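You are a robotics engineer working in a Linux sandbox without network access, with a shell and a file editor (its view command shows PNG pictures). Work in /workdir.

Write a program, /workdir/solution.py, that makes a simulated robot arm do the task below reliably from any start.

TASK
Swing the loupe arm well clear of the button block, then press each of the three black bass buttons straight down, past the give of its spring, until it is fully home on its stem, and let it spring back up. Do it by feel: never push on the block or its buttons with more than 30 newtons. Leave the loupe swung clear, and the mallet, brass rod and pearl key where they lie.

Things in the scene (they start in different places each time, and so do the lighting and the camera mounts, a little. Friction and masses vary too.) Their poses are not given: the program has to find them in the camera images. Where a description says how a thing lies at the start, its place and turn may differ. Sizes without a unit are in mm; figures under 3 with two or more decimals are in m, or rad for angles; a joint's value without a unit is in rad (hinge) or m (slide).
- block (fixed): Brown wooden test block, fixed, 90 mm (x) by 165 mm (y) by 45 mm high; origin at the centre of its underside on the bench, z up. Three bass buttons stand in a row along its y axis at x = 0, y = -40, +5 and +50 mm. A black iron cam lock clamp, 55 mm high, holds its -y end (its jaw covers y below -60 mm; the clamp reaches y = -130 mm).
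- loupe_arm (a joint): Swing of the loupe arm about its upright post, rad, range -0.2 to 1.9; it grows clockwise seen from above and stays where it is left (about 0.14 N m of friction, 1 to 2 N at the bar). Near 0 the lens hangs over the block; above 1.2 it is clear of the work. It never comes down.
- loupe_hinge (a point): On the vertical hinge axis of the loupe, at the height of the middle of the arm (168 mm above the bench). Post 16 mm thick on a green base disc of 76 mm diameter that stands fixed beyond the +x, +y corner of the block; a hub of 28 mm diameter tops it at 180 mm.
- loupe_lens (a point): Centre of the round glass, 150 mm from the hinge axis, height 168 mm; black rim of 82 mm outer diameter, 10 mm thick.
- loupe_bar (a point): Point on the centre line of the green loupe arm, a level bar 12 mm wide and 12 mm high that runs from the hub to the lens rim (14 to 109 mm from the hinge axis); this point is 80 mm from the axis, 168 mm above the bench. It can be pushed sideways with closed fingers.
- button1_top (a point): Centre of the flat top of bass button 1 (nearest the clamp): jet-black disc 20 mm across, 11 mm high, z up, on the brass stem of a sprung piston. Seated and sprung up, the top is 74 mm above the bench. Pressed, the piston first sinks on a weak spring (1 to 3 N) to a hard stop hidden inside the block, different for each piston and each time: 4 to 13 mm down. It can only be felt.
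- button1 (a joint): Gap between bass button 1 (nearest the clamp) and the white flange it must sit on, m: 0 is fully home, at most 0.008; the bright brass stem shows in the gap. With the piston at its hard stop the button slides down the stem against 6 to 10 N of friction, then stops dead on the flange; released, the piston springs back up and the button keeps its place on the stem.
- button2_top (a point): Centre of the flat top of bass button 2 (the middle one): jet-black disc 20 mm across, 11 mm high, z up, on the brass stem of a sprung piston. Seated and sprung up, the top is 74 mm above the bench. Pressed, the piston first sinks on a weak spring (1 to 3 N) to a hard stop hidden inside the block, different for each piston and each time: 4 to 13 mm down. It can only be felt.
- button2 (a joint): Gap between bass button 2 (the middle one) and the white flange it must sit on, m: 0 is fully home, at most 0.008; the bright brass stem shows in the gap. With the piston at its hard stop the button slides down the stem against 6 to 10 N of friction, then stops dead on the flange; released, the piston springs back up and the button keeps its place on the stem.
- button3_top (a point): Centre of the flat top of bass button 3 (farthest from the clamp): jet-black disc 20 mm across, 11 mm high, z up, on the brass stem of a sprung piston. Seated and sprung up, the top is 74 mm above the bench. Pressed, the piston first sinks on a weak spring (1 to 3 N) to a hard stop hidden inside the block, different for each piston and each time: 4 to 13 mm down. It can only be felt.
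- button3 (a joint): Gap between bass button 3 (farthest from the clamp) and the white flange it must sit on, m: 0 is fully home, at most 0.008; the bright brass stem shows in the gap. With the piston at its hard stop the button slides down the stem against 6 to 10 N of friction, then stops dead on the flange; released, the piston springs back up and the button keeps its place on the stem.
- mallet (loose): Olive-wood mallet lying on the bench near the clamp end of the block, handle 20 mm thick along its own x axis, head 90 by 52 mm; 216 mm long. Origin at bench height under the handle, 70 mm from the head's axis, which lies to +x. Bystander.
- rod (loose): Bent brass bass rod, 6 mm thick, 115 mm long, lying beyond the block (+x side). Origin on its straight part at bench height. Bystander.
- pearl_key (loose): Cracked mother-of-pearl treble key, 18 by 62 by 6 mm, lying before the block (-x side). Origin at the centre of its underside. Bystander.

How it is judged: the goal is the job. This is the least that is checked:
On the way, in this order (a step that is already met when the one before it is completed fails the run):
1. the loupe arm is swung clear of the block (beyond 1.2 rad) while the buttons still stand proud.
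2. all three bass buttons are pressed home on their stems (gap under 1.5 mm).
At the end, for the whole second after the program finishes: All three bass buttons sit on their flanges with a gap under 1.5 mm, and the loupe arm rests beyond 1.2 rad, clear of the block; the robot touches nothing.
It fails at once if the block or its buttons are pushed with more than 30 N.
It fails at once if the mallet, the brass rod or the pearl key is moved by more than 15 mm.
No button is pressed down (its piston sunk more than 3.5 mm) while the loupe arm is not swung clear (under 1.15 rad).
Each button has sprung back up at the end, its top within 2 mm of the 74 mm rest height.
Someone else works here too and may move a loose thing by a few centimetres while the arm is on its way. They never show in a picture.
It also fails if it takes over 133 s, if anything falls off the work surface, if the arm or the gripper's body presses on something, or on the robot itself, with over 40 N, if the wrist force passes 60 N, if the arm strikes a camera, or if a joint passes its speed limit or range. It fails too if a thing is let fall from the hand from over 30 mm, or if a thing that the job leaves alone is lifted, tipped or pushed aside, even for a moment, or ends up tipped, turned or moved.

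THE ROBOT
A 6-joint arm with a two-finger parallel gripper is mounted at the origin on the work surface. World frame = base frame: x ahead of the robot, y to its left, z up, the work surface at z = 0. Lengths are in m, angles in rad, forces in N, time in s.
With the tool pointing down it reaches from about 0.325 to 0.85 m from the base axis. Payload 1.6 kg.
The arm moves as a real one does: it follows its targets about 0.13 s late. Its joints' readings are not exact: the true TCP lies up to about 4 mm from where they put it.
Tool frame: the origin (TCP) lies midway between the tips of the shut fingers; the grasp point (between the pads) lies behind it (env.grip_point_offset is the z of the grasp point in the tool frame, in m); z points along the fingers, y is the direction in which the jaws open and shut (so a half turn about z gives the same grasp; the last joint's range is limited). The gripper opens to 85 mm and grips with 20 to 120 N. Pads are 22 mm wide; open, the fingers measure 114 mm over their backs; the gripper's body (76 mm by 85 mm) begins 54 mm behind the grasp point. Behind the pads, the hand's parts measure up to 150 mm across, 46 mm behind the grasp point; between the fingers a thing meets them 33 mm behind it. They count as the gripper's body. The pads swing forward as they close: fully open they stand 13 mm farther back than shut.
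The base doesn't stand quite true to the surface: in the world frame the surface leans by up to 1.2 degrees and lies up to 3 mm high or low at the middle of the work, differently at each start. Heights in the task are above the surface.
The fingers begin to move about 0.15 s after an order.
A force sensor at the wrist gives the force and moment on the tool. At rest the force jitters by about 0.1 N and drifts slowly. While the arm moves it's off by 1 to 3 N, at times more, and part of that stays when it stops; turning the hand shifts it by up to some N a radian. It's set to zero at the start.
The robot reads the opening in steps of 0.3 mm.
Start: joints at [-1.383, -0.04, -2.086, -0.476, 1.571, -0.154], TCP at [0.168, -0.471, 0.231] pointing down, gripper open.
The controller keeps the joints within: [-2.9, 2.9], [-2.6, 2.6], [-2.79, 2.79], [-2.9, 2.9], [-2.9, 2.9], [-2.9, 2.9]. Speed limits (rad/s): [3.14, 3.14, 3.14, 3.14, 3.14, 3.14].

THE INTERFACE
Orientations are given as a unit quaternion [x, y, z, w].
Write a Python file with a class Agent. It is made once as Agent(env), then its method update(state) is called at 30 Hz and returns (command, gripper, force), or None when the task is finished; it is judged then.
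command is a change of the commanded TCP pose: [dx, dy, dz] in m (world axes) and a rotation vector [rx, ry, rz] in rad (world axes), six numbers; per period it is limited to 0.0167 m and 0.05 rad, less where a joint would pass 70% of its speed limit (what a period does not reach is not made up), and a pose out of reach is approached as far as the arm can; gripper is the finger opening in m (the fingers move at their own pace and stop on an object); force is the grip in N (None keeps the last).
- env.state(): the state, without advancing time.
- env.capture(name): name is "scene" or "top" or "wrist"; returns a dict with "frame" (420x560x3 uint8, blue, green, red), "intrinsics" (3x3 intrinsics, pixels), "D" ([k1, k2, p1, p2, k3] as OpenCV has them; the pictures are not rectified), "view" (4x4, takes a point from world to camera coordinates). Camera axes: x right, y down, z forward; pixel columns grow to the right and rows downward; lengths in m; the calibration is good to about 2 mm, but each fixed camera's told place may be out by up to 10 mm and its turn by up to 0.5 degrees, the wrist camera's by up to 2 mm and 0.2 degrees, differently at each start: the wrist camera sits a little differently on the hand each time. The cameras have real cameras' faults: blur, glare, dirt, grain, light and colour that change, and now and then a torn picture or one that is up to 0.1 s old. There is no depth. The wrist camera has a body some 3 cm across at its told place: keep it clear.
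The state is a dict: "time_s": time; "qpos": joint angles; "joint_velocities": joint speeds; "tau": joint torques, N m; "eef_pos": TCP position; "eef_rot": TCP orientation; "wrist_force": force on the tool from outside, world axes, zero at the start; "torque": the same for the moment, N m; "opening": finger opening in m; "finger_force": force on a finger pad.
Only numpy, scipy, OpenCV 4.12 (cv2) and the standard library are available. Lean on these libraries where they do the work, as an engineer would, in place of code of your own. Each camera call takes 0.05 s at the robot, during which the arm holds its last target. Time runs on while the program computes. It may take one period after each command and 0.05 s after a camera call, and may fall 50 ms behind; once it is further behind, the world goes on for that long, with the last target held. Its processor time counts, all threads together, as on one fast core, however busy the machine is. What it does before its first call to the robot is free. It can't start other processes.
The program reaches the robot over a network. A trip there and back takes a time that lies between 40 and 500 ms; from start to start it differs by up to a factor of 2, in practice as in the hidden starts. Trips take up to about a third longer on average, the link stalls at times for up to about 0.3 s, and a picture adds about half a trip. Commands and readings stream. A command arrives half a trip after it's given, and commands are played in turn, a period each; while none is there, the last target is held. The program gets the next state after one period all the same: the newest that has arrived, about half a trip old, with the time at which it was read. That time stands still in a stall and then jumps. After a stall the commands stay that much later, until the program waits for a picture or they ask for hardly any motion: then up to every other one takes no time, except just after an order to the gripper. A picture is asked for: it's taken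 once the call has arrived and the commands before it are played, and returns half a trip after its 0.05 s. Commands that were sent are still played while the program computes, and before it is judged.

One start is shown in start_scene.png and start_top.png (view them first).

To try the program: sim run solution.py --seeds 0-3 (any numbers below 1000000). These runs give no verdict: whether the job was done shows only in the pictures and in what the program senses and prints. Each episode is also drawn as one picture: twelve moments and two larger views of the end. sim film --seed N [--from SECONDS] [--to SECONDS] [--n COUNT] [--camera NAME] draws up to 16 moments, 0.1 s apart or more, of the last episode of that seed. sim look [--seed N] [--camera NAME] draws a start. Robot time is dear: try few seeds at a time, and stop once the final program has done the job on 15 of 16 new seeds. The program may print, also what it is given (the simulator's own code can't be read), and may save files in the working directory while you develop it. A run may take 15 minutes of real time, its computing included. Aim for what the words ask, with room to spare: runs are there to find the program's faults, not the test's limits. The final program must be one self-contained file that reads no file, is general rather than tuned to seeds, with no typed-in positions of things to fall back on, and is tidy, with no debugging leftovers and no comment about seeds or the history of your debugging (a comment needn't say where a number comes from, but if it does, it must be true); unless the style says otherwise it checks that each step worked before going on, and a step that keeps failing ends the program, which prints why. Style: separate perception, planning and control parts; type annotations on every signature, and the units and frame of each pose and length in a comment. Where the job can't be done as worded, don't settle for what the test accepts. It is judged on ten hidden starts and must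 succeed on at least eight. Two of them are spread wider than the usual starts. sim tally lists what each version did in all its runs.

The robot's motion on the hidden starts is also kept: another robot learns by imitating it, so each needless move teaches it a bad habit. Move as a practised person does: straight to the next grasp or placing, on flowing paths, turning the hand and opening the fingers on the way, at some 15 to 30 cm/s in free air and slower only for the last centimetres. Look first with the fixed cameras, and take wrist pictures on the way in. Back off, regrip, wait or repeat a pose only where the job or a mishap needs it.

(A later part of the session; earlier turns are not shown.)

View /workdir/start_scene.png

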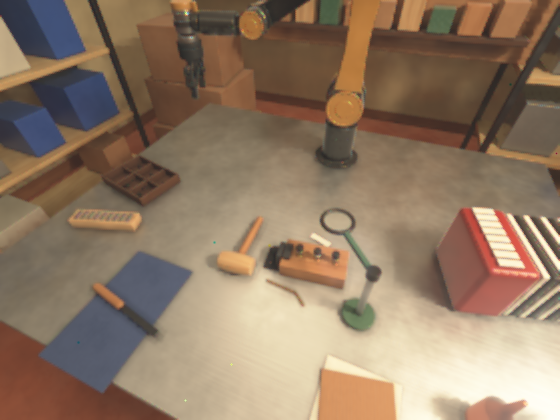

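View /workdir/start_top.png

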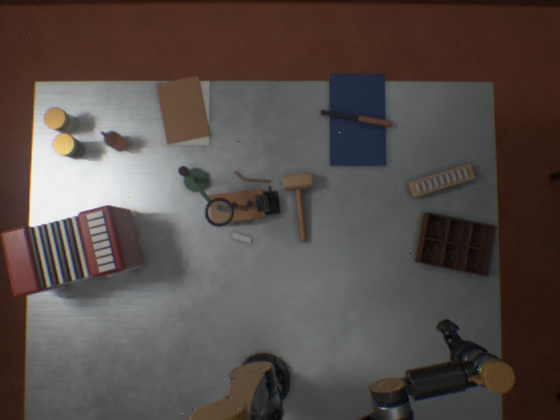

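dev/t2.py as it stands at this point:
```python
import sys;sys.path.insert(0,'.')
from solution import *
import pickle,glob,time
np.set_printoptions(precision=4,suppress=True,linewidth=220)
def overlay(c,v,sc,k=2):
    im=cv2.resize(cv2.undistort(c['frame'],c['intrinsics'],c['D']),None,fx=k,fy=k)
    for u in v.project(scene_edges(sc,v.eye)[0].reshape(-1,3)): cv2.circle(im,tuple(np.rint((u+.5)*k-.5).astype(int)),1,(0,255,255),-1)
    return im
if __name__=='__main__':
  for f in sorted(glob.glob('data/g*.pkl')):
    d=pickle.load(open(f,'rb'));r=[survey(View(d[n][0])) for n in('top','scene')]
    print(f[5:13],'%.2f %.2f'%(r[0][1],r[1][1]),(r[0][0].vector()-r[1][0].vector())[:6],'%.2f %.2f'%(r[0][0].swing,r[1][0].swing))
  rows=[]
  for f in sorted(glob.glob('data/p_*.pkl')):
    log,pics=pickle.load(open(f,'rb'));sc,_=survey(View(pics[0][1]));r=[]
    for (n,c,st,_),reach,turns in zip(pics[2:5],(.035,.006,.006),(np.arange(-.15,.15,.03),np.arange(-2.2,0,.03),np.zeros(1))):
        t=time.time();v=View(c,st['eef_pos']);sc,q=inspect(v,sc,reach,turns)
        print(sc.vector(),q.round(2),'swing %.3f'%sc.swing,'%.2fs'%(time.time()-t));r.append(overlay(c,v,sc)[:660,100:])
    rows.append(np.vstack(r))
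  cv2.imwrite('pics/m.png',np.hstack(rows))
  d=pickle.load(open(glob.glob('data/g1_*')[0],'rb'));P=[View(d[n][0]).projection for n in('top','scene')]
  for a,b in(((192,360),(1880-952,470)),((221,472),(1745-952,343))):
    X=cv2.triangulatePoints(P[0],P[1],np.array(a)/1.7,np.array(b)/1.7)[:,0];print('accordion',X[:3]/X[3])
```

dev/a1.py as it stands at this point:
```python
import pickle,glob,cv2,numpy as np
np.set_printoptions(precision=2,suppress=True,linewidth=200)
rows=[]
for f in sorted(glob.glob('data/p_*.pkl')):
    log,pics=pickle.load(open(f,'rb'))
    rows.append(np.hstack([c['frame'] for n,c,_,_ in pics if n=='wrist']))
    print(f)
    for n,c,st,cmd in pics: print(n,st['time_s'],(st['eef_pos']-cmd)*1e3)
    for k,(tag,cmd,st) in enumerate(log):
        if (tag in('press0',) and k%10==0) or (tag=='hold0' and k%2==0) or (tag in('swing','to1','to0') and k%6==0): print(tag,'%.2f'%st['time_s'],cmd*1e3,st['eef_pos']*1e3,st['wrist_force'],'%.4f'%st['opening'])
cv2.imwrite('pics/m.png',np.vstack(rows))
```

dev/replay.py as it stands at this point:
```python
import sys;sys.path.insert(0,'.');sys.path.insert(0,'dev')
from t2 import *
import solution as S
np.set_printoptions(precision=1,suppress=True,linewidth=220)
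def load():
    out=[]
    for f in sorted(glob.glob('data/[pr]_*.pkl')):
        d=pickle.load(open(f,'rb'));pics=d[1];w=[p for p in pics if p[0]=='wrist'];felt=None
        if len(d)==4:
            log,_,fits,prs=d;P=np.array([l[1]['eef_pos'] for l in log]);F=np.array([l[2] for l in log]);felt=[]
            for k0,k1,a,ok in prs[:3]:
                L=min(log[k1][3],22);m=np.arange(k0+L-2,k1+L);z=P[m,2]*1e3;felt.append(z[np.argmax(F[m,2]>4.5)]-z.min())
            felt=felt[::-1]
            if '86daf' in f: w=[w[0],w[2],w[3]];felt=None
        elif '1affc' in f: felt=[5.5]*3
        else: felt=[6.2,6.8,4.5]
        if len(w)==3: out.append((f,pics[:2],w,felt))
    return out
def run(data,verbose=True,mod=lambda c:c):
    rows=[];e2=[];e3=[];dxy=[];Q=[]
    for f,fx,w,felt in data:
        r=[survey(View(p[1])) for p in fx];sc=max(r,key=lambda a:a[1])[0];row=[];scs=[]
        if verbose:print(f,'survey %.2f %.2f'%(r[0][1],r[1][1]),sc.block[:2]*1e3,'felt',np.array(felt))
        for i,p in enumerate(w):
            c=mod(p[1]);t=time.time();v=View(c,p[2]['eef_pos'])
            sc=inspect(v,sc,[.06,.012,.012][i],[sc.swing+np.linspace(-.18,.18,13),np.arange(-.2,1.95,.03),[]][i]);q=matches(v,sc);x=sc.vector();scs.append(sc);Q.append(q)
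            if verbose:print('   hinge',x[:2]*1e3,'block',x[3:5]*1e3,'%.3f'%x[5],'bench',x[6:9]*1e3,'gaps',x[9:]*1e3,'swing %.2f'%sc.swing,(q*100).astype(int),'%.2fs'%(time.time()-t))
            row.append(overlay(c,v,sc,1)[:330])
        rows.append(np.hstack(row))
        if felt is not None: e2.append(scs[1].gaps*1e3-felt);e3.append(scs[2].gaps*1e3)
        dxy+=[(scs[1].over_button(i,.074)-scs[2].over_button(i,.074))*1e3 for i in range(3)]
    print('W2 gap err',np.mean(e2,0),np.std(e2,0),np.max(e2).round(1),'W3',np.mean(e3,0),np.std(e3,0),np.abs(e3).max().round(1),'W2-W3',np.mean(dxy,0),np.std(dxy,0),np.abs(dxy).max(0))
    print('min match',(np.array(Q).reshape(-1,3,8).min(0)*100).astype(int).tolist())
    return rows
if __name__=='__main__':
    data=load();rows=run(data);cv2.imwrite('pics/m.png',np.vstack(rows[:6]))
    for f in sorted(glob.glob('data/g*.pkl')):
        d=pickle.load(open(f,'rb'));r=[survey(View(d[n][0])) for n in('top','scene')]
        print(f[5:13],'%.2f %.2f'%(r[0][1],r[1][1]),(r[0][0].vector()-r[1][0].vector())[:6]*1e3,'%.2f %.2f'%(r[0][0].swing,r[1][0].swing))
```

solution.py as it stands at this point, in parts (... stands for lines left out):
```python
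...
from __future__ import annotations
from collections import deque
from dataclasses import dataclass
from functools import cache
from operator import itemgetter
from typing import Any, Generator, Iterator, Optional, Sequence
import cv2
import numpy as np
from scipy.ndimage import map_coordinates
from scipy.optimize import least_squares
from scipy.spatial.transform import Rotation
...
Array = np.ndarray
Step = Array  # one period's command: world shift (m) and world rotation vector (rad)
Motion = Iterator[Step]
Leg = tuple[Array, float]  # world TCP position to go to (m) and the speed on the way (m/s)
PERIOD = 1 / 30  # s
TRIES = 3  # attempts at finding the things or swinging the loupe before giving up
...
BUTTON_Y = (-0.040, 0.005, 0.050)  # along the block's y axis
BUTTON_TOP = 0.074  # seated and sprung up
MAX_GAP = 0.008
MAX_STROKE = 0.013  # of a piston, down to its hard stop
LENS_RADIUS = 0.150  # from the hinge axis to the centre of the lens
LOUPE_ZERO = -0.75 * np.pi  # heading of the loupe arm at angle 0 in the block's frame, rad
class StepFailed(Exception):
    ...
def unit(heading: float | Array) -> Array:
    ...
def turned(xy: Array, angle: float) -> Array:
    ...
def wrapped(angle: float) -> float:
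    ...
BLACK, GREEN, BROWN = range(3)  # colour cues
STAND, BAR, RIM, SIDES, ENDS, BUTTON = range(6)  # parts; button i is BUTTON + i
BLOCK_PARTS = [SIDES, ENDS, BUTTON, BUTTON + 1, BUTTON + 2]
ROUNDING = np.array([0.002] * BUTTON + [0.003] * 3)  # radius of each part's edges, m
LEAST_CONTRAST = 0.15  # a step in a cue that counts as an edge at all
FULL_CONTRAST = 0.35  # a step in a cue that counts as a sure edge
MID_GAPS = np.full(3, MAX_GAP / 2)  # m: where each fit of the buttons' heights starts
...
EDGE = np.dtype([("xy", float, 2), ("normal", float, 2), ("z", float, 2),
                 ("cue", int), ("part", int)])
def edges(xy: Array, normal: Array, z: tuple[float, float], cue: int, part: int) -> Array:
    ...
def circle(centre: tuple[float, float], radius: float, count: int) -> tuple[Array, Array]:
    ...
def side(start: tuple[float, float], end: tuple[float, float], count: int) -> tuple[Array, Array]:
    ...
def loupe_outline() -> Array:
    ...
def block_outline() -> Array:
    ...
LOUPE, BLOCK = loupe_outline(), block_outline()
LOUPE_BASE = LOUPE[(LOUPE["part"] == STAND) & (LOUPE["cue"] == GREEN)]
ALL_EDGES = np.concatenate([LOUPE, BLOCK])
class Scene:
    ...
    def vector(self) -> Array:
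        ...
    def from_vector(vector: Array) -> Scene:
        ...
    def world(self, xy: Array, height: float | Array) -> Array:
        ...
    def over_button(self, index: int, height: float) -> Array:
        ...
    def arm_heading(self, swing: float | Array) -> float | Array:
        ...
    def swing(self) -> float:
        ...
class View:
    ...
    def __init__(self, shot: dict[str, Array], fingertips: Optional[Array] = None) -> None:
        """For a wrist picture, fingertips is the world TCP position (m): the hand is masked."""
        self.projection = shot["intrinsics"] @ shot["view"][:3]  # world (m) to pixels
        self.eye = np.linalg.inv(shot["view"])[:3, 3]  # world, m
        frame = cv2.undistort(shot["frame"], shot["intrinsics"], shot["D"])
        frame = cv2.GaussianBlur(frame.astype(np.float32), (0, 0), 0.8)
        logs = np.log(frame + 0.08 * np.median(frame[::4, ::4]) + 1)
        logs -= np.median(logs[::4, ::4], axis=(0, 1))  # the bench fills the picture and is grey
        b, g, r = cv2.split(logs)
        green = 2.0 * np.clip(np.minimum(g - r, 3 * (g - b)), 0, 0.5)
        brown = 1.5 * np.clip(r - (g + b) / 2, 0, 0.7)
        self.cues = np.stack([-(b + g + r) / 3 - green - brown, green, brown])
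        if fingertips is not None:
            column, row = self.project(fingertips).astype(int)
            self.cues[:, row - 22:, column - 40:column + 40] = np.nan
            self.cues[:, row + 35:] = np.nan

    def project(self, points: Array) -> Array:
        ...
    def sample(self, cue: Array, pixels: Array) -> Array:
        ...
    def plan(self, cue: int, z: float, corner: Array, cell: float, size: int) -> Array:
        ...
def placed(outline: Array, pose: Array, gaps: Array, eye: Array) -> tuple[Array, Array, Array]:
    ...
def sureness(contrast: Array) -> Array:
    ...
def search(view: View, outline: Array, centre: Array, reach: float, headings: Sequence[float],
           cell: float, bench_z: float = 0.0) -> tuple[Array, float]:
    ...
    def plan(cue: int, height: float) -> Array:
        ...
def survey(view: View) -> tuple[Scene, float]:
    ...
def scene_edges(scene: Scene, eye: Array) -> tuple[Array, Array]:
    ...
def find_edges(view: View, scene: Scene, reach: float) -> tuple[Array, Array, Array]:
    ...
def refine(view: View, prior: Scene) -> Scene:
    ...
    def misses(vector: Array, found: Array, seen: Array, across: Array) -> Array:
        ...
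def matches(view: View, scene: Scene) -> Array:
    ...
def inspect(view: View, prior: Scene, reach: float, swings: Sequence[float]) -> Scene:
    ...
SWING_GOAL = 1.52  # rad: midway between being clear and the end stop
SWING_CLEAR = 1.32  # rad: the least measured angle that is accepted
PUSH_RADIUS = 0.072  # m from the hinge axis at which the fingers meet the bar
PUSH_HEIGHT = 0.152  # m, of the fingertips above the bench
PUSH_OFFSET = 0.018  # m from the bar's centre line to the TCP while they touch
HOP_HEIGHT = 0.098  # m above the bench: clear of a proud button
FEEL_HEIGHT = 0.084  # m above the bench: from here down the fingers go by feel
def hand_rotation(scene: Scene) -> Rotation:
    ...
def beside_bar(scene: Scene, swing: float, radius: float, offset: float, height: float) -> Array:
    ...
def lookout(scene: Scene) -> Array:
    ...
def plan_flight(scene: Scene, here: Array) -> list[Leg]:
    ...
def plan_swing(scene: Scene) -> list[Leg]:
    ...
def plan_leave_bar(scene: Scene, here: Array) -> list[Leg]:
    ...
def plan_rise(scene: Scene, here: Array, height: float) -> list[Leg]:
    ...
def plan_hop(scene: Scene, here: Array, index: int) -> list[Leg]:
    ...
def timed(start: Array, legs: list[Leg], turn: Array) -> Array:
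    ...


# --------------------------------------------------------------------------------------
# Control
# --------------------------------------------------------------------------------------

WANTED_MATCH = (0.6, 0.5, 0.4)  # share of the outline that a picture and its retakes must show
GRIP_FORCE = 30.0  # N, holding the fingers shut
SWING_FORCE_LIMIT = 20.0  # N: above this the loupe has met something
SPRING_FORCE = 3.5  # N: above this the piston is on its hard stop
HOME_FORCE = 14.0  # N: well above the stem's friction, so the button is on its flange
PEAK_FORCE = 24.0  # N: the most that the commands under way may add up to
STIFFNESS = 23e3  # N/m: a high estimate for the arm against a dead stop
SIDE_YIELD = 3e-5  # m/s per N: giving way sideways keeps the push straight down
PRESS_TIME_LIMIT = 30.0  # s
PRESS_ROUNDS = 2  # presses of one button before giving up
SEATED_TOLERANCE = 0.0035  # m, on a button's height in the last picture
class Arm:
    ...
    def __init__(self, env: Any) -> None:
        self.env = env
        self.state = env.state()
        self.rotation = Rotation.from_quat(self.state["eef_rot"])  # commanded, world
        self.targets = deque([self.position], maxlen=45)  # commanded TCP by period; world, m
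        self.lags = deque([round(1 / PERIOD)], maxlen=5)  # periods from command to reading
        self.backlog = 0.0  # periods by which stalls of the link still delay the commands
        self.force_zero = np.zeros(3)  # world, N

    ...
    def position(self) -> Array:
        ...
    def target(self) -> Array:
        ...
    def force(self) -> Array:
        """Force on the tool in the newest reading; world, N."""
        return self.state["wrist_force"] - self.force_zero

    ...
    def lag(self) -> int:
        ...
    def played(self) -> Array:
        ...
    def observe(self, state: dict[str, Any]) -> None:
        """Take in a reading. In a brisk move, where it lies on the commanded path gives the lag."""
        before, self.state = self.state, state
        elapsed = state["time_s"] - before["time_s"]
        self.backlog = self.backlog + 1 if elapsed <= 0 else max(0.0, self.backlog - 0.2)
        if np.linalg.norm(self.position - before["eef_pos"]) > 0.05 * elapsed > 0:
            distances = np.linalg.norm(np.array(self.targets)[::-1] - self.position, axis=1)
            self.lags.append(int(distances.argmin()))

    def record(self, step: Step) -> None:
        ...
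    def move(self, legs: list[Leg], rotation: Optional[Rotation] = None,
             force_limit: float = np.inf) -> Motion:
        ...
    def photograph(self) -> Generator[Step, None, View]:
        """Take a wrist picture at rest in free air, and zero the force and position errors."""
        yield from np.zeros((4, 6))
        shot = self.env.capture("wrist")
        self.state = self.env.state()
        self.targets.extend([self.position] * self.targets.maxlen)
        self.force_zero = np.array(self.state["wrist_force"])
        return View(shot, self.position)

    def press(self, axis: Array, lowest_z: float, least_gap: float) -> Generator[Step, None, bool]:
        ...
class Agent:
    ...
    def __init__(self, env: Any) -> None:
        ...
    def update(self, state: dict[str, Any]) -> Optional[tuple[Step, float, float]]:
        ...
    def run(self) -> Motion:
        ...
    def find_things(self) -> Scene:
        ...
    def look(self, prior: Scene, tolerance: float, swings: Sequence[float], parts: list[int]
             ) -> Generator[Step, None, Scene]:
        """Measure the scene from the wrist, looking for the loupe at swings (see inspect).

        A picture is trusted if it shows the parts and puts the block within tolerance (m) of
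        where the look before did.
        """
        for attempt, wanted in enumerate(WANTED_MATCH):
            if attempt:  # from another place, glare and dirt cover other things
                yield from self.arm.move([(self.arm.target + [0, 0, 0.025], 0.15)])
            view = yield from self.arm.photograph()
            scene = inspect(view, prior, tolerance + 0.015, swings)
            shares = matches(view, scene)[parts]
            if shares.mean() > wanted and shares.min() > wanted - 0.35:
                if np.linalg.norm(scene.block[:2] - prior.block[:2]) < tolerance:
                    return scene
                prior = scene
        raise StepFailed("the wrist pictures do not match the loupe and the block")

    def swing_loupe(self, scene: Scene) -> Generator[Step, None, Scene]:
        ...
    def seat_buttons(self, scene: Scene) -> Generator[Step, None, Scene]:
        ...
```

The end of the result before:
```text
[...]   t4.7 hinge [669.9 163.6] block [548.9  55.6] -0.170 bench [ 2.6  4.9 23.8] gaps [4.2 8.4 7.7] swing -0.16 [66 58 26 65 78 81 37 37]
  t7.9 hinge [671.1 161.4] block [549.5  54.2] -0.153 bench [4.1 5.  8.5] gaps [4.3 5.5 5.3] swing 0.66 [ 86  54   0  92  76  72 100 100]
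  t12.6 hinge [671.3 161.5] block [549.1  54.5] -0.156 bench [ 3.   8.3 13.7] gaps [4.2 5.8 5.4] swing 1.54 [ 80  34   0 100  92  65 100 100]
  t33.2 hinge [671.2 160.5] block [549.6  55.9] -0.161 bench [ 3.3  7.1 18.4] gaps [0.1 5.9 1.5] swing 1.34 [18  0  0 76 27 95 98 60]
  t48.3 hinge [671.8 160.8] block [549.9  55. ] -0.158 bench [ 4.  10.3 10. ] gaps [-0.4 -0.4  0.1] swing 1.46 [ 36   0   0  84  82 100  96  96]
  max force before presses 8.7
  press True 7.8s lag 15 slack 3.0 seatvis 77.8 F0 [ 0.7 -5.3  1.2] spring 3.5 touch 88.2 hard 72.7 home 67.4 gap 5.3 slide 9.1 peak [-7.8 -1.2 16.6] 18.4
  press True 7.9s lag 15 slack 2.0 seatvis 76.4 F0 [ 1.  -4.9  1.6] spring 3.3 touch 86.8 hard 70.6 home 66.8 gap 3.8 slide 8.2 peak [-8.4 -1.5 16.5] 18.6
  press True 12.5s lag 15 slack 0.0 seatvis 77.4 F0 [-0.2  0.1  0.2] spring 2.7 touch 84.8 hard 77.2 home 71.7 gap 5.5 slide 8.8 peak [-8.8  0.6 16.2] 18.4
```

```bash
cd /workdir; python3 - <<'E'
import pickle,numpy as np,glob
np.set_printoptions(precision=1,suppress=True,linewidth=220)
log,pics,fits,prs=pickle.load(open('data/r_47ff9.pkl','rb'))
for n,c,st in pics:print(n,'%.2f'%st['time_s'],st['wrist_force'],st['eef_pos']*1e3,np.abs(st['joint_velocities']).max().round(3))
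k0=prs[0][0]
for k in list(range(k0-62,k0+45,2)):print(k,'%.2f'%log[k][1]['time_s'],log[k][0]*1e3,log[k][1]['eef_pos']*1e3,log[k][1]['wrist_force'],log[k][3])
for f in glob.glob('data/r_*'):
    log,pics,fits,prs=pickle.load(open(f,'rb'))
    for k0,k1,a,ok in prs[:3]:
        L=log[k0+15][3];print(f[7:12],np.array([log[k][2][2] for k in range(k0+L,k0+L+12)]))
E
```

```text
top 0.37 [-0.   0.   0.1] [ 168.3 -469.4  228.7] 0.002
scene 0.88 [0.  0.1 0.1] [ 168.2 -469.4  228.7] 0.001
wrist 4.67 [-1.4  0.9  0.1] [628.9  49.9 262.5] 0.005
wrist 7.92 [-1.4  1.   0.1] [581.1 126.1 156.6] 0.004
wrist 12.59 [-2.1  5.7 -1.2] [588.9 164.5 157.2] 0.018
wrist 33.25 [-1.4  0.7 -0. ] [541.9  12.6 136.8] 0.004
wrist 48.33 [-1.6  1.  -0.4] [549.2  59.5 138.4] 0.004
256 11.02 [610.9 204.6 157.7] [598.5 167.  157.8] [ 1.4 -2.3 -0.1] 15
258 11.08 [611.  204.6 157.7] [599.8 175.1 157.8] [ 0.  -3.  -0.7] 15
260 11.15 [610.6 204.  157.7] [601.7 183.1 157.8] [-1.7 -3.  -1. ] 15
262 11.22 [609.4 201.7 157.6] [604.2 190.5 157.7] [-3.  -3.2  0.2] 15
264 11.28 [606.9 196.9 157.6] [606.7 196.7 157.6] [-2.  -1.9  0.6] 15
266 11.35 [603.2 190.1 157.5] [608.7 201.  157.6] [-1.4 -1.2  0.4] 15
268 11.37 [599.  182.2 157.4] [609.  201.8 157.6] [-1.7 -0.6 -0.6] 16
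270 11.37 [594.9 174.6 157.3] [609.  201.8 157.6] [-1.7 -0.6 -0.6] 18
272 11.37 [591.8 168.7 157.3] [609.  201.8 157.6] [-1.7 -0.6 -0.6] 20
274 11.37 [589.9 165.2 157.2] [609.  201.8 157.6] [-1.7 -0.6 -0.6] 22
276 11.68 [589.2 163.9 157.2] [609.8 203.9 156.9] [-1.2  0.4  0.1] 22
278 11.74 [589.1 163.7 157.2] [609.3 204.  156.7] [-1.5  0.1 -0. ] 22
280 11.82 [589.1 163.7 157.2] [608.8 204.8 156.9] [-1.4  0.6 -0.3] 21
282 11.88 [589.1 163.7 157.2] [608.4 203.5 157.1] [-1.9  2.4 -0.3] 21
284 12.79 [588.8 164.3 157.1] [589.  164.5 157.2] [-1.3  1.   0. ] 36
286 12.86 [588.2 163.1 156. ] [589.  164.5 157.2] [-1.3  1.1  0.1] 36
288 12.92 [586.6 160.  153.2] [589.  164.4 157.2] [-1.5  1.2  0.2] 36
290 12.99 [583.8 154.8 148.5] [589.  164.2 157.2] [-1.4  1.1  0. ] 35
292 13.06 [580.2 148.  142.5] [589.1 164.1 157.2] [-1.4  1.   0.2] 35
294 13.12 [576.3 140.7 135.9] [589.1 163.9 157.2] [-1.5  1.   0.3] 34
296 13.19 [572.4 133.4 129.4] [589.1 163.7 157.2] [-1.3  1.   0. ] 34
298 13.26 [568.6 126.1 122.8] [589.  163.2 156.9] [-0.9  1.4  0. ] 34
300 13.32 [564.7 118.8 116.3] [588.3 161.8 155.8] [-0.4  0.3 -0.3] 33
302 13.39 [561.1 112.1 110. ] [586.7 158.7 153.1] [-2.3  0.4  0.2] 33
304 13.46 [558.4 106.9 104.2] [584.1 153.7 148.6] [-0.   1.4 -0.3] 32
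306 13.53 [556.8 103.9  99.1] [580.6 147.3 142.8] [-1.7  0.2 -1. ] 15
308 13.59 [556.2 102.8  94.9] [576.9 140.2 136.7] [-0.9  0.2 -1.8] 15
310 13.66 [556.1 102.7  91.5] [573.2 133.  130.9] [-2.1 -0.7 -1.4] 14
312 13.72 [556.2 102.7  89.2] [570.1 126.6 125.9] [-1.9  0.2 -1.6] 15
314 13.79 [556.2 102.7  88.1] [565.9 118.5 118.8] [-0.8  0.5  0.9] 15
316 13.86 [556.2 102.7  87.8] [562.4 112.  112.6] [-1.6  0.6 -1.4] 15
318 13.93 [556.2 102.7  87.5] [559.7 106.5 106.8] [-1.5  0.2 -1.6] 15
320 13.99 [556.2 102.7  87. ] [558.2 102.3 101.6] [-1.7  0.3 -1.6] 15
322 14.06 [556.2 102.7  86.4] [557.3 100.2  96.9] [-1.9  0.1  0. ] 15
324 14.12 [556.2 102.7  85.9] [556.9 100.1  93.2] [-1.9  1.1 -0.3] 15
326 14.19 [556.2 102.7  85.3] [556.6 100.6  90.5] [-1.6  0.2  0.5] 15
328 14.26 [556.2 102.8  84.8] [556.4 101.7  89. ] [-2.2  0.1  0.1] 15
330 14.32 [556.2 102.8  84.3] [556.4 102.3  88.4] [-1.8  0.7  0. ] 15
332 14.38 [556.2 102.8  83.7] [556.5 102.5  87.9] [-1.4  0.7 -0.1] 15
334 14.46 [556.2 102.8  83.7] [556.5 102.5  87.3] [-1.5  0.5 -0.2] 15
336 14.52 [556.2 102.8  83.2] [556.4 102.4  86.8] [-1.6  0.7 -0.2] 15
338 14.59 [556.2 102.8  82.7] [556.4 102.3  86.1] [-1.2  0.8 -0.1] 15
340 14.66 [556.2 102.8  82.2] [556.4 102.2  85.5] [-1.8  1.  -0.4] 15
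342 14.72 [556.2 102.8  81.6] [556.4 102.2  85. ] [-2.1  1.2  0.6] 15
344 14.79 [556.2 102.8  81.1] [556.4 102.2  84.4] [-2.   1.6  0.7] 15
346 14.86 [556.2 102.8  80.6] [556.5 102.1  84.1] [-1.4  1.4  1. ] 15
348 14.93 [556.2 102.8  80.1] [556.5 102.   83.8] [-1.8  1.5  1.3] 15
350 14.99 [556.2 102.8  79.9] [556.5 101.9  83.3] [-2.   1.3  1. ] 15
352 15.06 [556.2 102.8  79.3] [556.5 101.8  82.9] [-1.3  1.5  1.1] 15
354 15.12 [556.3 102.8  78.8] [556.6 101.8  82.3] [-1.2  1.6  1.2] 15
356 15.19 [556.3 102.8  78.3] [556.5 101.8  81.8] [-1.2  2.   1. ] 15
358 15.22 [556.3 102.8  78.1] [556.6 101.8  81.6] [-1.   1.7  1.1] 16
360 15.32 [556.3 102.9  77.6] [556.6 101.8  80.8] [-0.9  1.6  1.3] 16
362 15.39 [556.3 102.9  77.1] [556.6 101.8  80.3] [-0.9  1.9  1.5] 16
118c5 [ 0.2  0.4  0.4  0.3 -0.   0.2  0.1  0.2  0.2  0.2 -0.1  0.1]
118c5 [ 0.2  0.  -0.  -0.1  0.3 -0.1 -0.1 -0.2 -0.3 -0.2 -0.3 -0.1]
118c5 [-0.4 -0.3 -0.2 -0.1 -0.1  0.   0.   0.  -0.1  0.3  0.1  0. ]
d8eca [-0.2 -0.1 -0.1 -0.1 -0.   0.1  0.8  0.6  0.5  0.6  0.4  0.5]
d8eca [-0.3 -0.2 -0.   0.1  0.2  0.8  1.   0.8  0.7  0.9  0.7  0.5]
d8eca [0.9 1.  0.7 1.  1.  0.5 0.4 0.4 0.5 0.5 0.7 0.9]
86daf [-0.2 -0.1 -0.6  0.1 -0.1  0.5  0.7  0.7  0.7  0.9  0.9  1.1]
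86daf [-0.2 -0.3  0.  -0.   0.   0.1  0.1  0.1  0.3  0.2  0.2  0. ]
86daf [-0.3 -0.2 -0.3 -0.1 -0.   0.2  0.1 -0.  -0.1  0.2  0.2  0.3]
47ff9 [1.  1.  0.9 1.  0.8 1.  0.7 0.8 1.7 1.8 1.8 1.9]
47ff9 [1.7 1.4 1.2 1.3 1.2 1.2 1.3 1.  1.3 1.4 1.4 1.2]
47ff9 [-0.   0.   0.1  0.3  0.3  0.1  0.   0.   0.2  0.  -0.  -0.2]
b57f5 [0.1 0.1 0.5 0.2 0.2 0.6 0.5 0.7 0.6 0.7 1.2 0.8]
b57f5 [0.3 0.2 0.1 0.2 0.1 0.1 0.  0.5 0.3 0.2 0.2 0.2]
b57f5 [-0.1  0.1  0.2  0.5  0.5  0.6  0.7  0.4  0.3  0.1  0.1  0.2]
270b3 [0.3 0.3 0.3 0.3 0.2 0.1 0.4 0.5 0.3 0.4 0.1 0.4]
270b3 [0.1 0.5 0.5 0.5 0.4 0.5 0.4 0.4 0.6 1.1 1.2 1.1]
270b3 [0.3 0.3 0.3 0.6 0.5 0.5 0.6 0.3 0.6 0.5 0.3 0.3]
0f99f [1.  1.1 1.  1.5 1.1 1.1 1.  1.  1.1 1.  1.3 1.5]
0f99f [0.9 1.  1.2 1.1 1.2 1.2 1.2 0.8 1.2 1.2 1.7 1.8]
0f99f [1.4 1.3 1.2 1.  1.3 1.1 1.1 1.  1.3 1.3 1.1 1.3]
ba9b3 [1.  0.9 1.1 1.1 1.1 1.  1.4 1.5 1.5 1.3 1.1 1.1]
ba9b3 [1.1 1.2 1.3 1.2 1.2 1.2 1.  0.7 0.9 1.3 1.2 1.8]
ba9b3 [0.9 0.9 0.9 1.1 0.8 0.9 1.1 0.9 1.1 0.9 0.7 1. ]
```

```bash
cd /workdir; python3 - <<'E'
s=open('solution.py').read()
def rep(a,b):
    global s
    assert s.count(a)==1,a
    s=s.replace(a,b)
rep('''        self.force_zero = np.zeros(3)  # world, N
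''','''        self.resting_forces: list[Array] = []  # the first readings after a picture; world, N
''')
rep('''self.state["wrist_force"] - self.force_zero''','''self.state["wrist_force"] - np.median(self.resting_forces, axis=0)''')
rep('''        if np.linalg.norm(self.position - before''','''        if len(self.resting_forces) < 7:
            self.resting_forces.append(np.array(state["wrist_force"]))
        if np.linalg.norm(self.position - before''')
rep('''self.force_zero = np.array(self.state["wrist_force"])''','''self.resting_forces = [np.array(self.state["wrist_force"])]''')
rep("np.zeros((4, 6))","np.zeros((5, 6))  # the arm is still catching up with its target")
open('solution.py','w').write(s)
import sys;sys.path.insert(0,'.');sys.path.insert(0,'dev')
from t2 import *
log,pics,fits,prs=pickle.load(open('data/r_47ff9.pkl','rb'))
cv2.imwrite('pics/m.png',np.hstack([overlay(pics[i+2][1],View(pics[i+2][1]),Scene.from_vector(fits[i][3]))[:700,:1000] for i in(2,3)]))
E
```

View /workdir/pics/m.png

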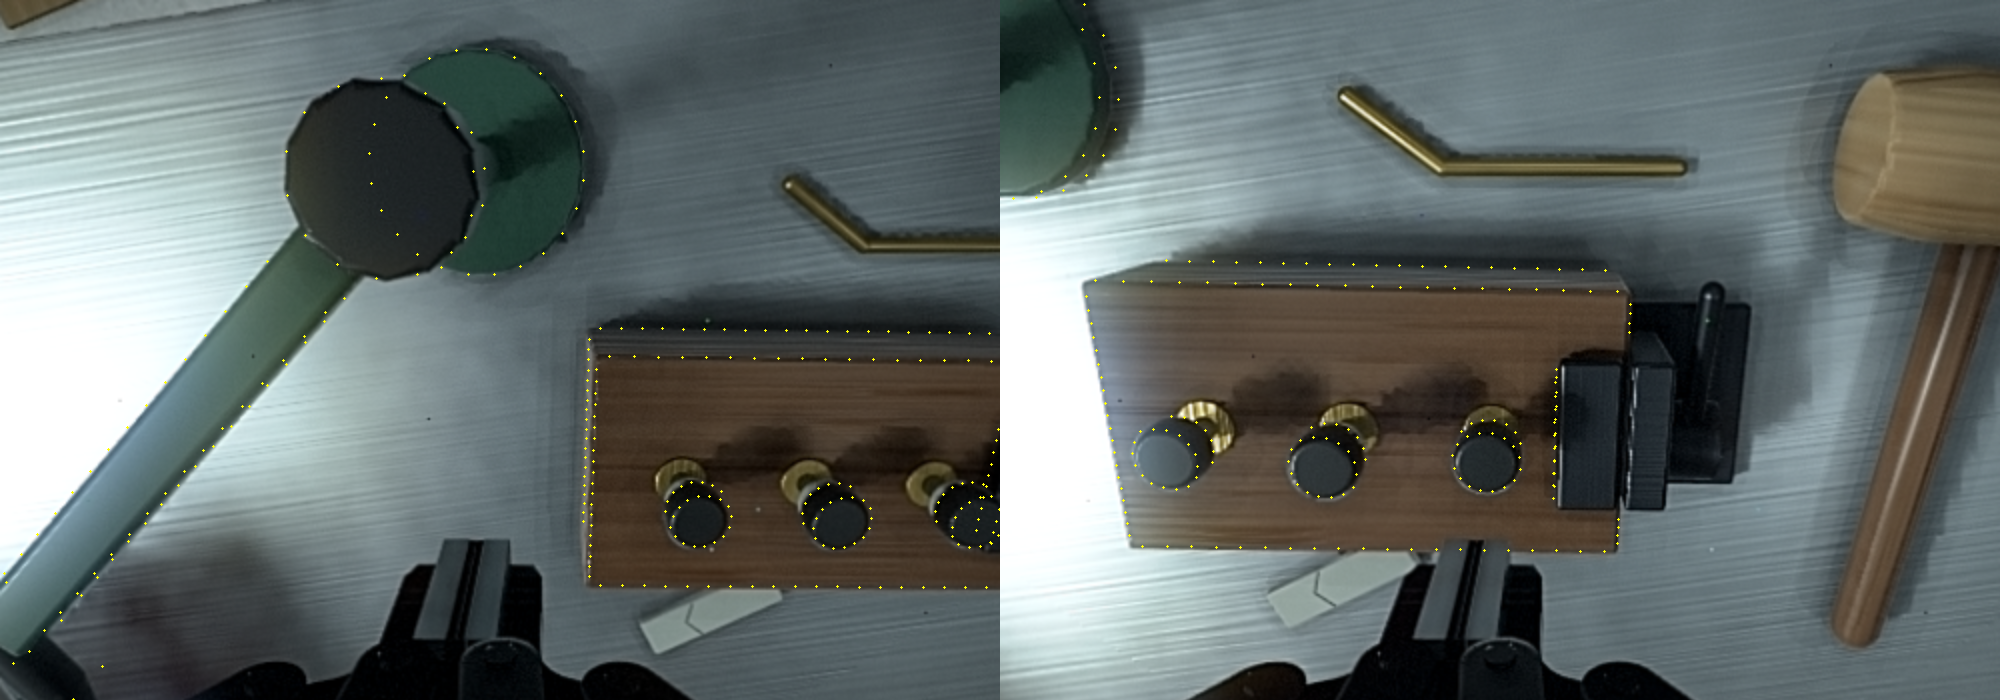

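```bash
cd /workdir; python3 - <<'E'
s=open('solution.py').read()
def rep(a,b):
    global s
    assert s.count(a)==1,a
    s=s.replace(a,b)
rep('''        if fingertips is not None:
''','''        if fingertips is not None:
            # Up close, glare on the bench washes the colour out of the edges beside it,
            # so a step to blown-out white counts as a colour edge too.
            self.cues[[GREEN, BROWN]] -= 0.3 * np.clip((frame.mean(axis=2) - 200) / 50, 0, 1)
''')
rep("shares.min() > wanted - 0.35","shares.min() > LEAST_PART_MATCH")
rep("GRIP_FORCE = 30.0","LEAST_PART_MATCH = 0.2  # the same for each single part\nGRIP_FORCE = 30.0")
open('solution.py','w').write(s)
s=open('dev/replay.py').read()
s=s.replace("if '86daf' in f: w=[w[0],w[2],w[3]];felt=None","if '47ff9' in f: w=[w[0],w[2],w[3]];felt=None")
s=s[:s.index("    for f in sorted(glob.glob('data/g*")]
open('dev/replay.py','w').write(s)
E
python3 dev/replay.py; sed -i 's/data\[:8\]/data/; s/R\[:,0\]>.25/R[:,0]>.2/; s/,.tear.):$/):/' dev/stress.py; python3 dev/stress.py
```

```text
data/p_1affc.pkl survey 0.71 0.72 [507.7 -82.6] felt [5.5 5.5 5.5]
   hinge [656.9  -5.6] block [514.9 -78.4] -0.366 bench [  0.5 -11.3  -6. ] gaps [4.4 4.8 5.4] swing 0.16 [ 94  90  17  77  88 100 100 100] 0.11s
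   hinge [656.4  -6. ] block [514.5 -79.1] -0.360 bench [  0.5 -13.6  -4.8] gaps [5.7 5.2 5.3] swing 1.90 [ 79  82   0  97  88  73 100 100] 0.12s
   hinge [658.3  -8.1] block [515.1 -78.1] -0.363 bench [  0.7 -13.5  -1.3] gaps [0.2 0.7 0.9] swing 2.07 [ 28   0   0  80  87 100  98 100] 0.07s
data/p_86758.pkl survey 0.48 0.74 [460.8  -9.6] felt [6.2 6.8 4.5]
   hinge [554.1 112.7] block [456.7  -7.2] 0.023 bench [-2.  -1.   7.2] gaps [5.6 5.2 3.5] swing 0.12 [ 93  90  17  75  83  86 100 100] 0.11s
   hinge [553.3 111.9] block [457.1  -7.2] 0.026 bench [-0.5 -6.5  8.4] gaps [6.8 6.9 4.7] swing 1.92 [ 77  84   0  97  85  65 100 100] 0.13s
   hinge [556.2 111.1] block [458.2  -7.8] 0.023 bench [ 0.6 -0.4  7.1] gaps [-0.3 -0.6 -0.4] swing 1.90 [ 26   0   0  82  97 100  95 100] 0.08s
data/r_0f99f.pkl survey 0.63 0.77 [435.6 163.7] felt [7.  6.2 5.5]
   hinge [452.3 319.2] block [422.5 165.4] 0.522 bench [  2.1 -18.9   0.6] gaps [4.5 4.  3.9] swing 0.14 [ 90 100  14  74  88 100 100 100] 0.11s
   hinge [451.2 319.7] block [422.3 162.9] 0.536 bench [ -1.4 -21.7  -7.1] gaps [7.  5.5 3.8] swing 1.53 [ 52  97   0 100  89  62 100  99] 0.12s
   hinge [448.9 324.5] block [423.3 165.2] 0.529 bench [  2.3 -20.   -3.6] gaps [-1.9 -0.9 -0.6] swing 1.53 [ 15   0   0  82 100 100 100 100] 0.07s
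data/r_118c5.pkl survey 0.66 0.79 [431.2 -58.7] felt [6.3 5.5 4. ]
   hinge [544.1  55. ] block [425.1 -58.3] -0.071 bench [  4.6 -10.9  -1.1] gaps [4.9 4.8 1.3] swing 0.10 [ 80  90  20  71  86 100  93  75] 0.11s
   hinge [544.4  55.1] block [424.9 -58.9] -0.064 bench [  4.3 -13.6  -0.7] gaps [6.1 5.3 3.6] swing 1.52 [ 85  98   0 100  93  69 100 100] 0.13s
   hinge [544.   53.9] block [424.7 -57.6] -0.069 bench [  4.3 -25.2  15.3] gaps [ 0.4 -0.2  1.6] swing 1.52 [ 22   0   0  68  58 100 100  69] 0.07s
data/r_270b3.pkl survey 0.54 0.30 [463.9  -1.9] felt [3.9 6.9 6. ]
   hinge [576.2  96.3] block [461.6  -9.6] -0.096 bench [  0.3   9.8 -14.5] gaps [3.5 6.2 4.8] swing 0.16 [ 92 100  30  86  89  83 100 100] 0.10s
   hinge [576.3  94.9] block [461.8 -10.4] -0.092 bench [  1.1   9.4 -16.6] gaps [3.2 7.2 5.6] swing 1.56 [ 81 100   2 100  95  68 100 100] 0.12s
   hinge [578.5  96.8] block [462.9  -9.9] -0.096 bench [ 2.5  9.2 -6.9] gaps [ 0.1 -0.6  0.2] swing 1.54 [ 26   0   0  82  99 100 100 100] 0.07s
data/r_47ff9.pkl survey 0.74 0.63 [549.2  51.3] felt None
   hinge [669.8 164. ] block [547.9  55.5] -0.162 bench [ 1.1  7.  17.5] gaps [4.4 7.1 7.2] swing -0.15 [67 78 28 66 75 81 37 37] 0.10s
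   hinge [671.2 161.7] block [549.1  54.6] -0.157 bench [ 3.1  7.8 15.1] gaps [4.2 5.7 5.4] swing 1.54 [ 80  68   0 100  92  65 100 100] 0.12s
   hinge [670.5 159.8] block [550.3  56.3] -0.164 bench [ 4.4 13.7 26.2] gaps [-0.5  5.2  0.3] swing 1.53 [18  0  0 77 67 97 97 62] 0.07s
data/r_86daf.pkl survey 0.44 0.72 [543.7 -30. ] felt [5.8 5.  7.2]
   hinge [667.8  92.5] block [553.5 -25.1] -0.096 bench [ 3.9 -0.7  5.8] gaps [-0.8  1.8  7.4] swing -0.23 [92 87 35 61 80 73  0  0] 0.10s
   hinge [667.3  93.7] block [549.4 -24.8] -0.059 bench [ 2.4 -0.3 12.3] gaps [5.8 4.5 5.6] swing 1.53 [ 82  92   0  96  87  68 100 100] 0.13s
   hinge [667.7  92.4] block [550.3 -23.7] -0.061 bench [ 4.1 -0.9 12.9] gaps [-1.2 -1.1  0. ] swing 1.49 [20  0  0 80 89 88 91 85] 0.07s
data/r_b57f5.pkl survey 0.59 0.46 [561.5 -15.8] felt [4.1 5.  6.3]
   hinge [708.4  56.1] block [566.3  -7.8] -0.379 bench [  3.3  -6.8 -16.7] gaps [3.4 3.6 5.1] swing 0.18 [ 91 100  15  74  90 100  98 100] 0.11s
   hinge [708.3  56.5] block [566.1  -8.3] -0.382 bench [  3.5  -9.  -13. ] gaps [3.7 4.3 5.7] swing 1.52 [ 78 100   2 100  91  68 100 100] 0.12s
   hinge [704.   46.8] block [567.3  -7.5] -0.389 bench [ 3.7 -5.9  0.1] gaps [1.1 1.  0.9] swing 1.47 [ 15   0   0  82  98  94 100  91] 0.06s
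data/r_ba9b3.pkl survey 0.79 0.71 [ 433.2 -148. ] felt [4.8 6.9 5.3]
   hinge [ 581.5 -130.2] block [ 421.9 -149.4] -0.753 bench [-1.6  0.3 10.9] gaps [4.5 8.1 2. ] swing 0.01 [ 93  70  14  67  79 100  69  62] 0.10s
   hinge [ 582.2 -129.2] block [ 419.6 -148.1] -0.735 bench [-3.7  1.6 11.3] gaps [4.9 6.6 4.5] swing 1.53 [ 78  89   0  97  89  66 100 100] 0.13s
   hinge [ 581.9 -129.8] block [ 421.  -147.1] -0.741 bench [-3.  -3.8 44.2] gaps [ 3.1  2.  -0.1] swing 1.49 [ 17   0   0  80  89 100 100  77] 0.06s
data/r_d8eca.pkl survey 0.73 0.68 [538.5 -11.7] felt [6.7 5.7 5.3]
   hinge [645.3 106. ] block [538.2  -5.5] -0.070 bench [-1.3 21.4 -6. ] gaps [ 7.4 10.6  0.9] swing -0.16 [93 93 26 63 71 75 43 51] 0.10s
   hinge [645.5 106.4] block [537.9  -5.6] -0.063 bench [-0.3 18.4  5.3] gaps [6.9 5.6 5.8] swing 1.54 [ 78  96   0 100  88  68 100 100] 0.12s
   hinge [647.1 102.7] block [538.4  -5.6] -0.062 bench [ 0.2 22.7  2.6] gaps [-1.5 -0.5  0.3] swing 1.38 [25  0  0 81 99 93 87 98] 0.06s
W2 gap err [-0.  -0.3 -0.5] [0.4 0.3 0.7] 0.6 W3 [ 0.  -0.   0.3] [1.4 1.  0.7] 3.1 W2-W3 [-0.9 -0.2 -1.1] [0.4 0.9 1.1] [2.1 2.2 3.7]
min match [[67, 70, 14, 61, 71, 73, 0, 0], [52, 68, 0, 96, 85, 62, 100, 99], [15, 0, 0, 68, 58, 88, 87, 62]]
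W2 gap err [-0.  -0.3 -0.5] [0.4 0.3 0.7] 0.6 W3 [ 0.  -0.   0.3] [1.4 1.  0.7] 3.1 W2-W3 [-0.9 -0.2 -1.1] [0.4 0.9 1.1] [2.1 2.2 3.7]
min match [[67, 70, 14, 61, 71, 73, 0, 0], [52, 68, 0, 96, 85, 62, 100, 99], [15, 0, 0, 68, 58, 88, 87, 62]]
none W1 accepted 10/10 min q 0.62 0.72 max err xy,z,gap,swing(crad),hinge [0. 0. 0. 0. 0.]
none W2 accepted 10/10 min q 0.63 0.88 max err xy,z,gap,swing(crad),hinge [0. 0. 0. 0. 0.]
none W3 accepted 9/9 min q 0.59 0.79 max err xy,z,gap,swing(crad),hinge [0. 0. 0. 0. 0.]
smudge W1 accepted 29/30 min q 0.38 0.52 max err xy,z,gap,swing(crad),hinge [5.7 5.2 0.  4.3 4.1]
smudge W2 accepted 30/30 min q 0.32 0.73 max err xy,z,gap,swing(crad),hinge [5.2 5.4 9.3 0.7 1.1]
smudge W3 accepted 27/27 min q 0.44 0.68 max err xy,z,gap,swing(crad),hinge [0.9 1.5 4.5 0.  0. ]
blur W1 accepted 8/10 min q 0.10 0.47 max err xy,z,gap,swing(crad),hinge [10.   3.5  0.   5.9  2.4]
blur W2 accepted 10/10 min q 0.63 0.86 max err xy,z,gap,swing(crad),hinge [3.7 4.1 3.7 1.9 0.9]
blur W3 accepted 9/9 min q 0.55 0.77 max err xy,z,gap,swing(crad),hinge [1.4 2.2 4.  0.  0. ]
dark W1 accepted 10/10 min q 0.56 0.61 max err xy,z,gap,swing(crad),hinge [7.6 5.5 0.  3.6 4.3]
dark W2 accepted 10/10 min q 0.32 0.78 max err xy,z,gap,swing(crad),hinge [2.1 2.2 2.4 0.9 3.2]
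dark W3 accepted 9/9 min q 0.24 0.71 max err xy,z,gap,swing(crad),hinge [1.  4.1 2.2 0.  0. ]
bright W1 accepted 10/10 min q 0.59 0.71 max err xy,z,gap,swing(crad),hinge [4.9 4.9 0.  2.4 4.8]
bright W2 accepted 10/10 min q 0.20 0.71 max err xy,z,gap,swing(crad),hinge [1.8 2.4 1.1 1.8 4.6]
bright W3 accepted 9/9 min q 0.26 0.70 max err xy,z,gap,swing(crad),hinge [1.2 1.3 2.5 0.  0. ]
```

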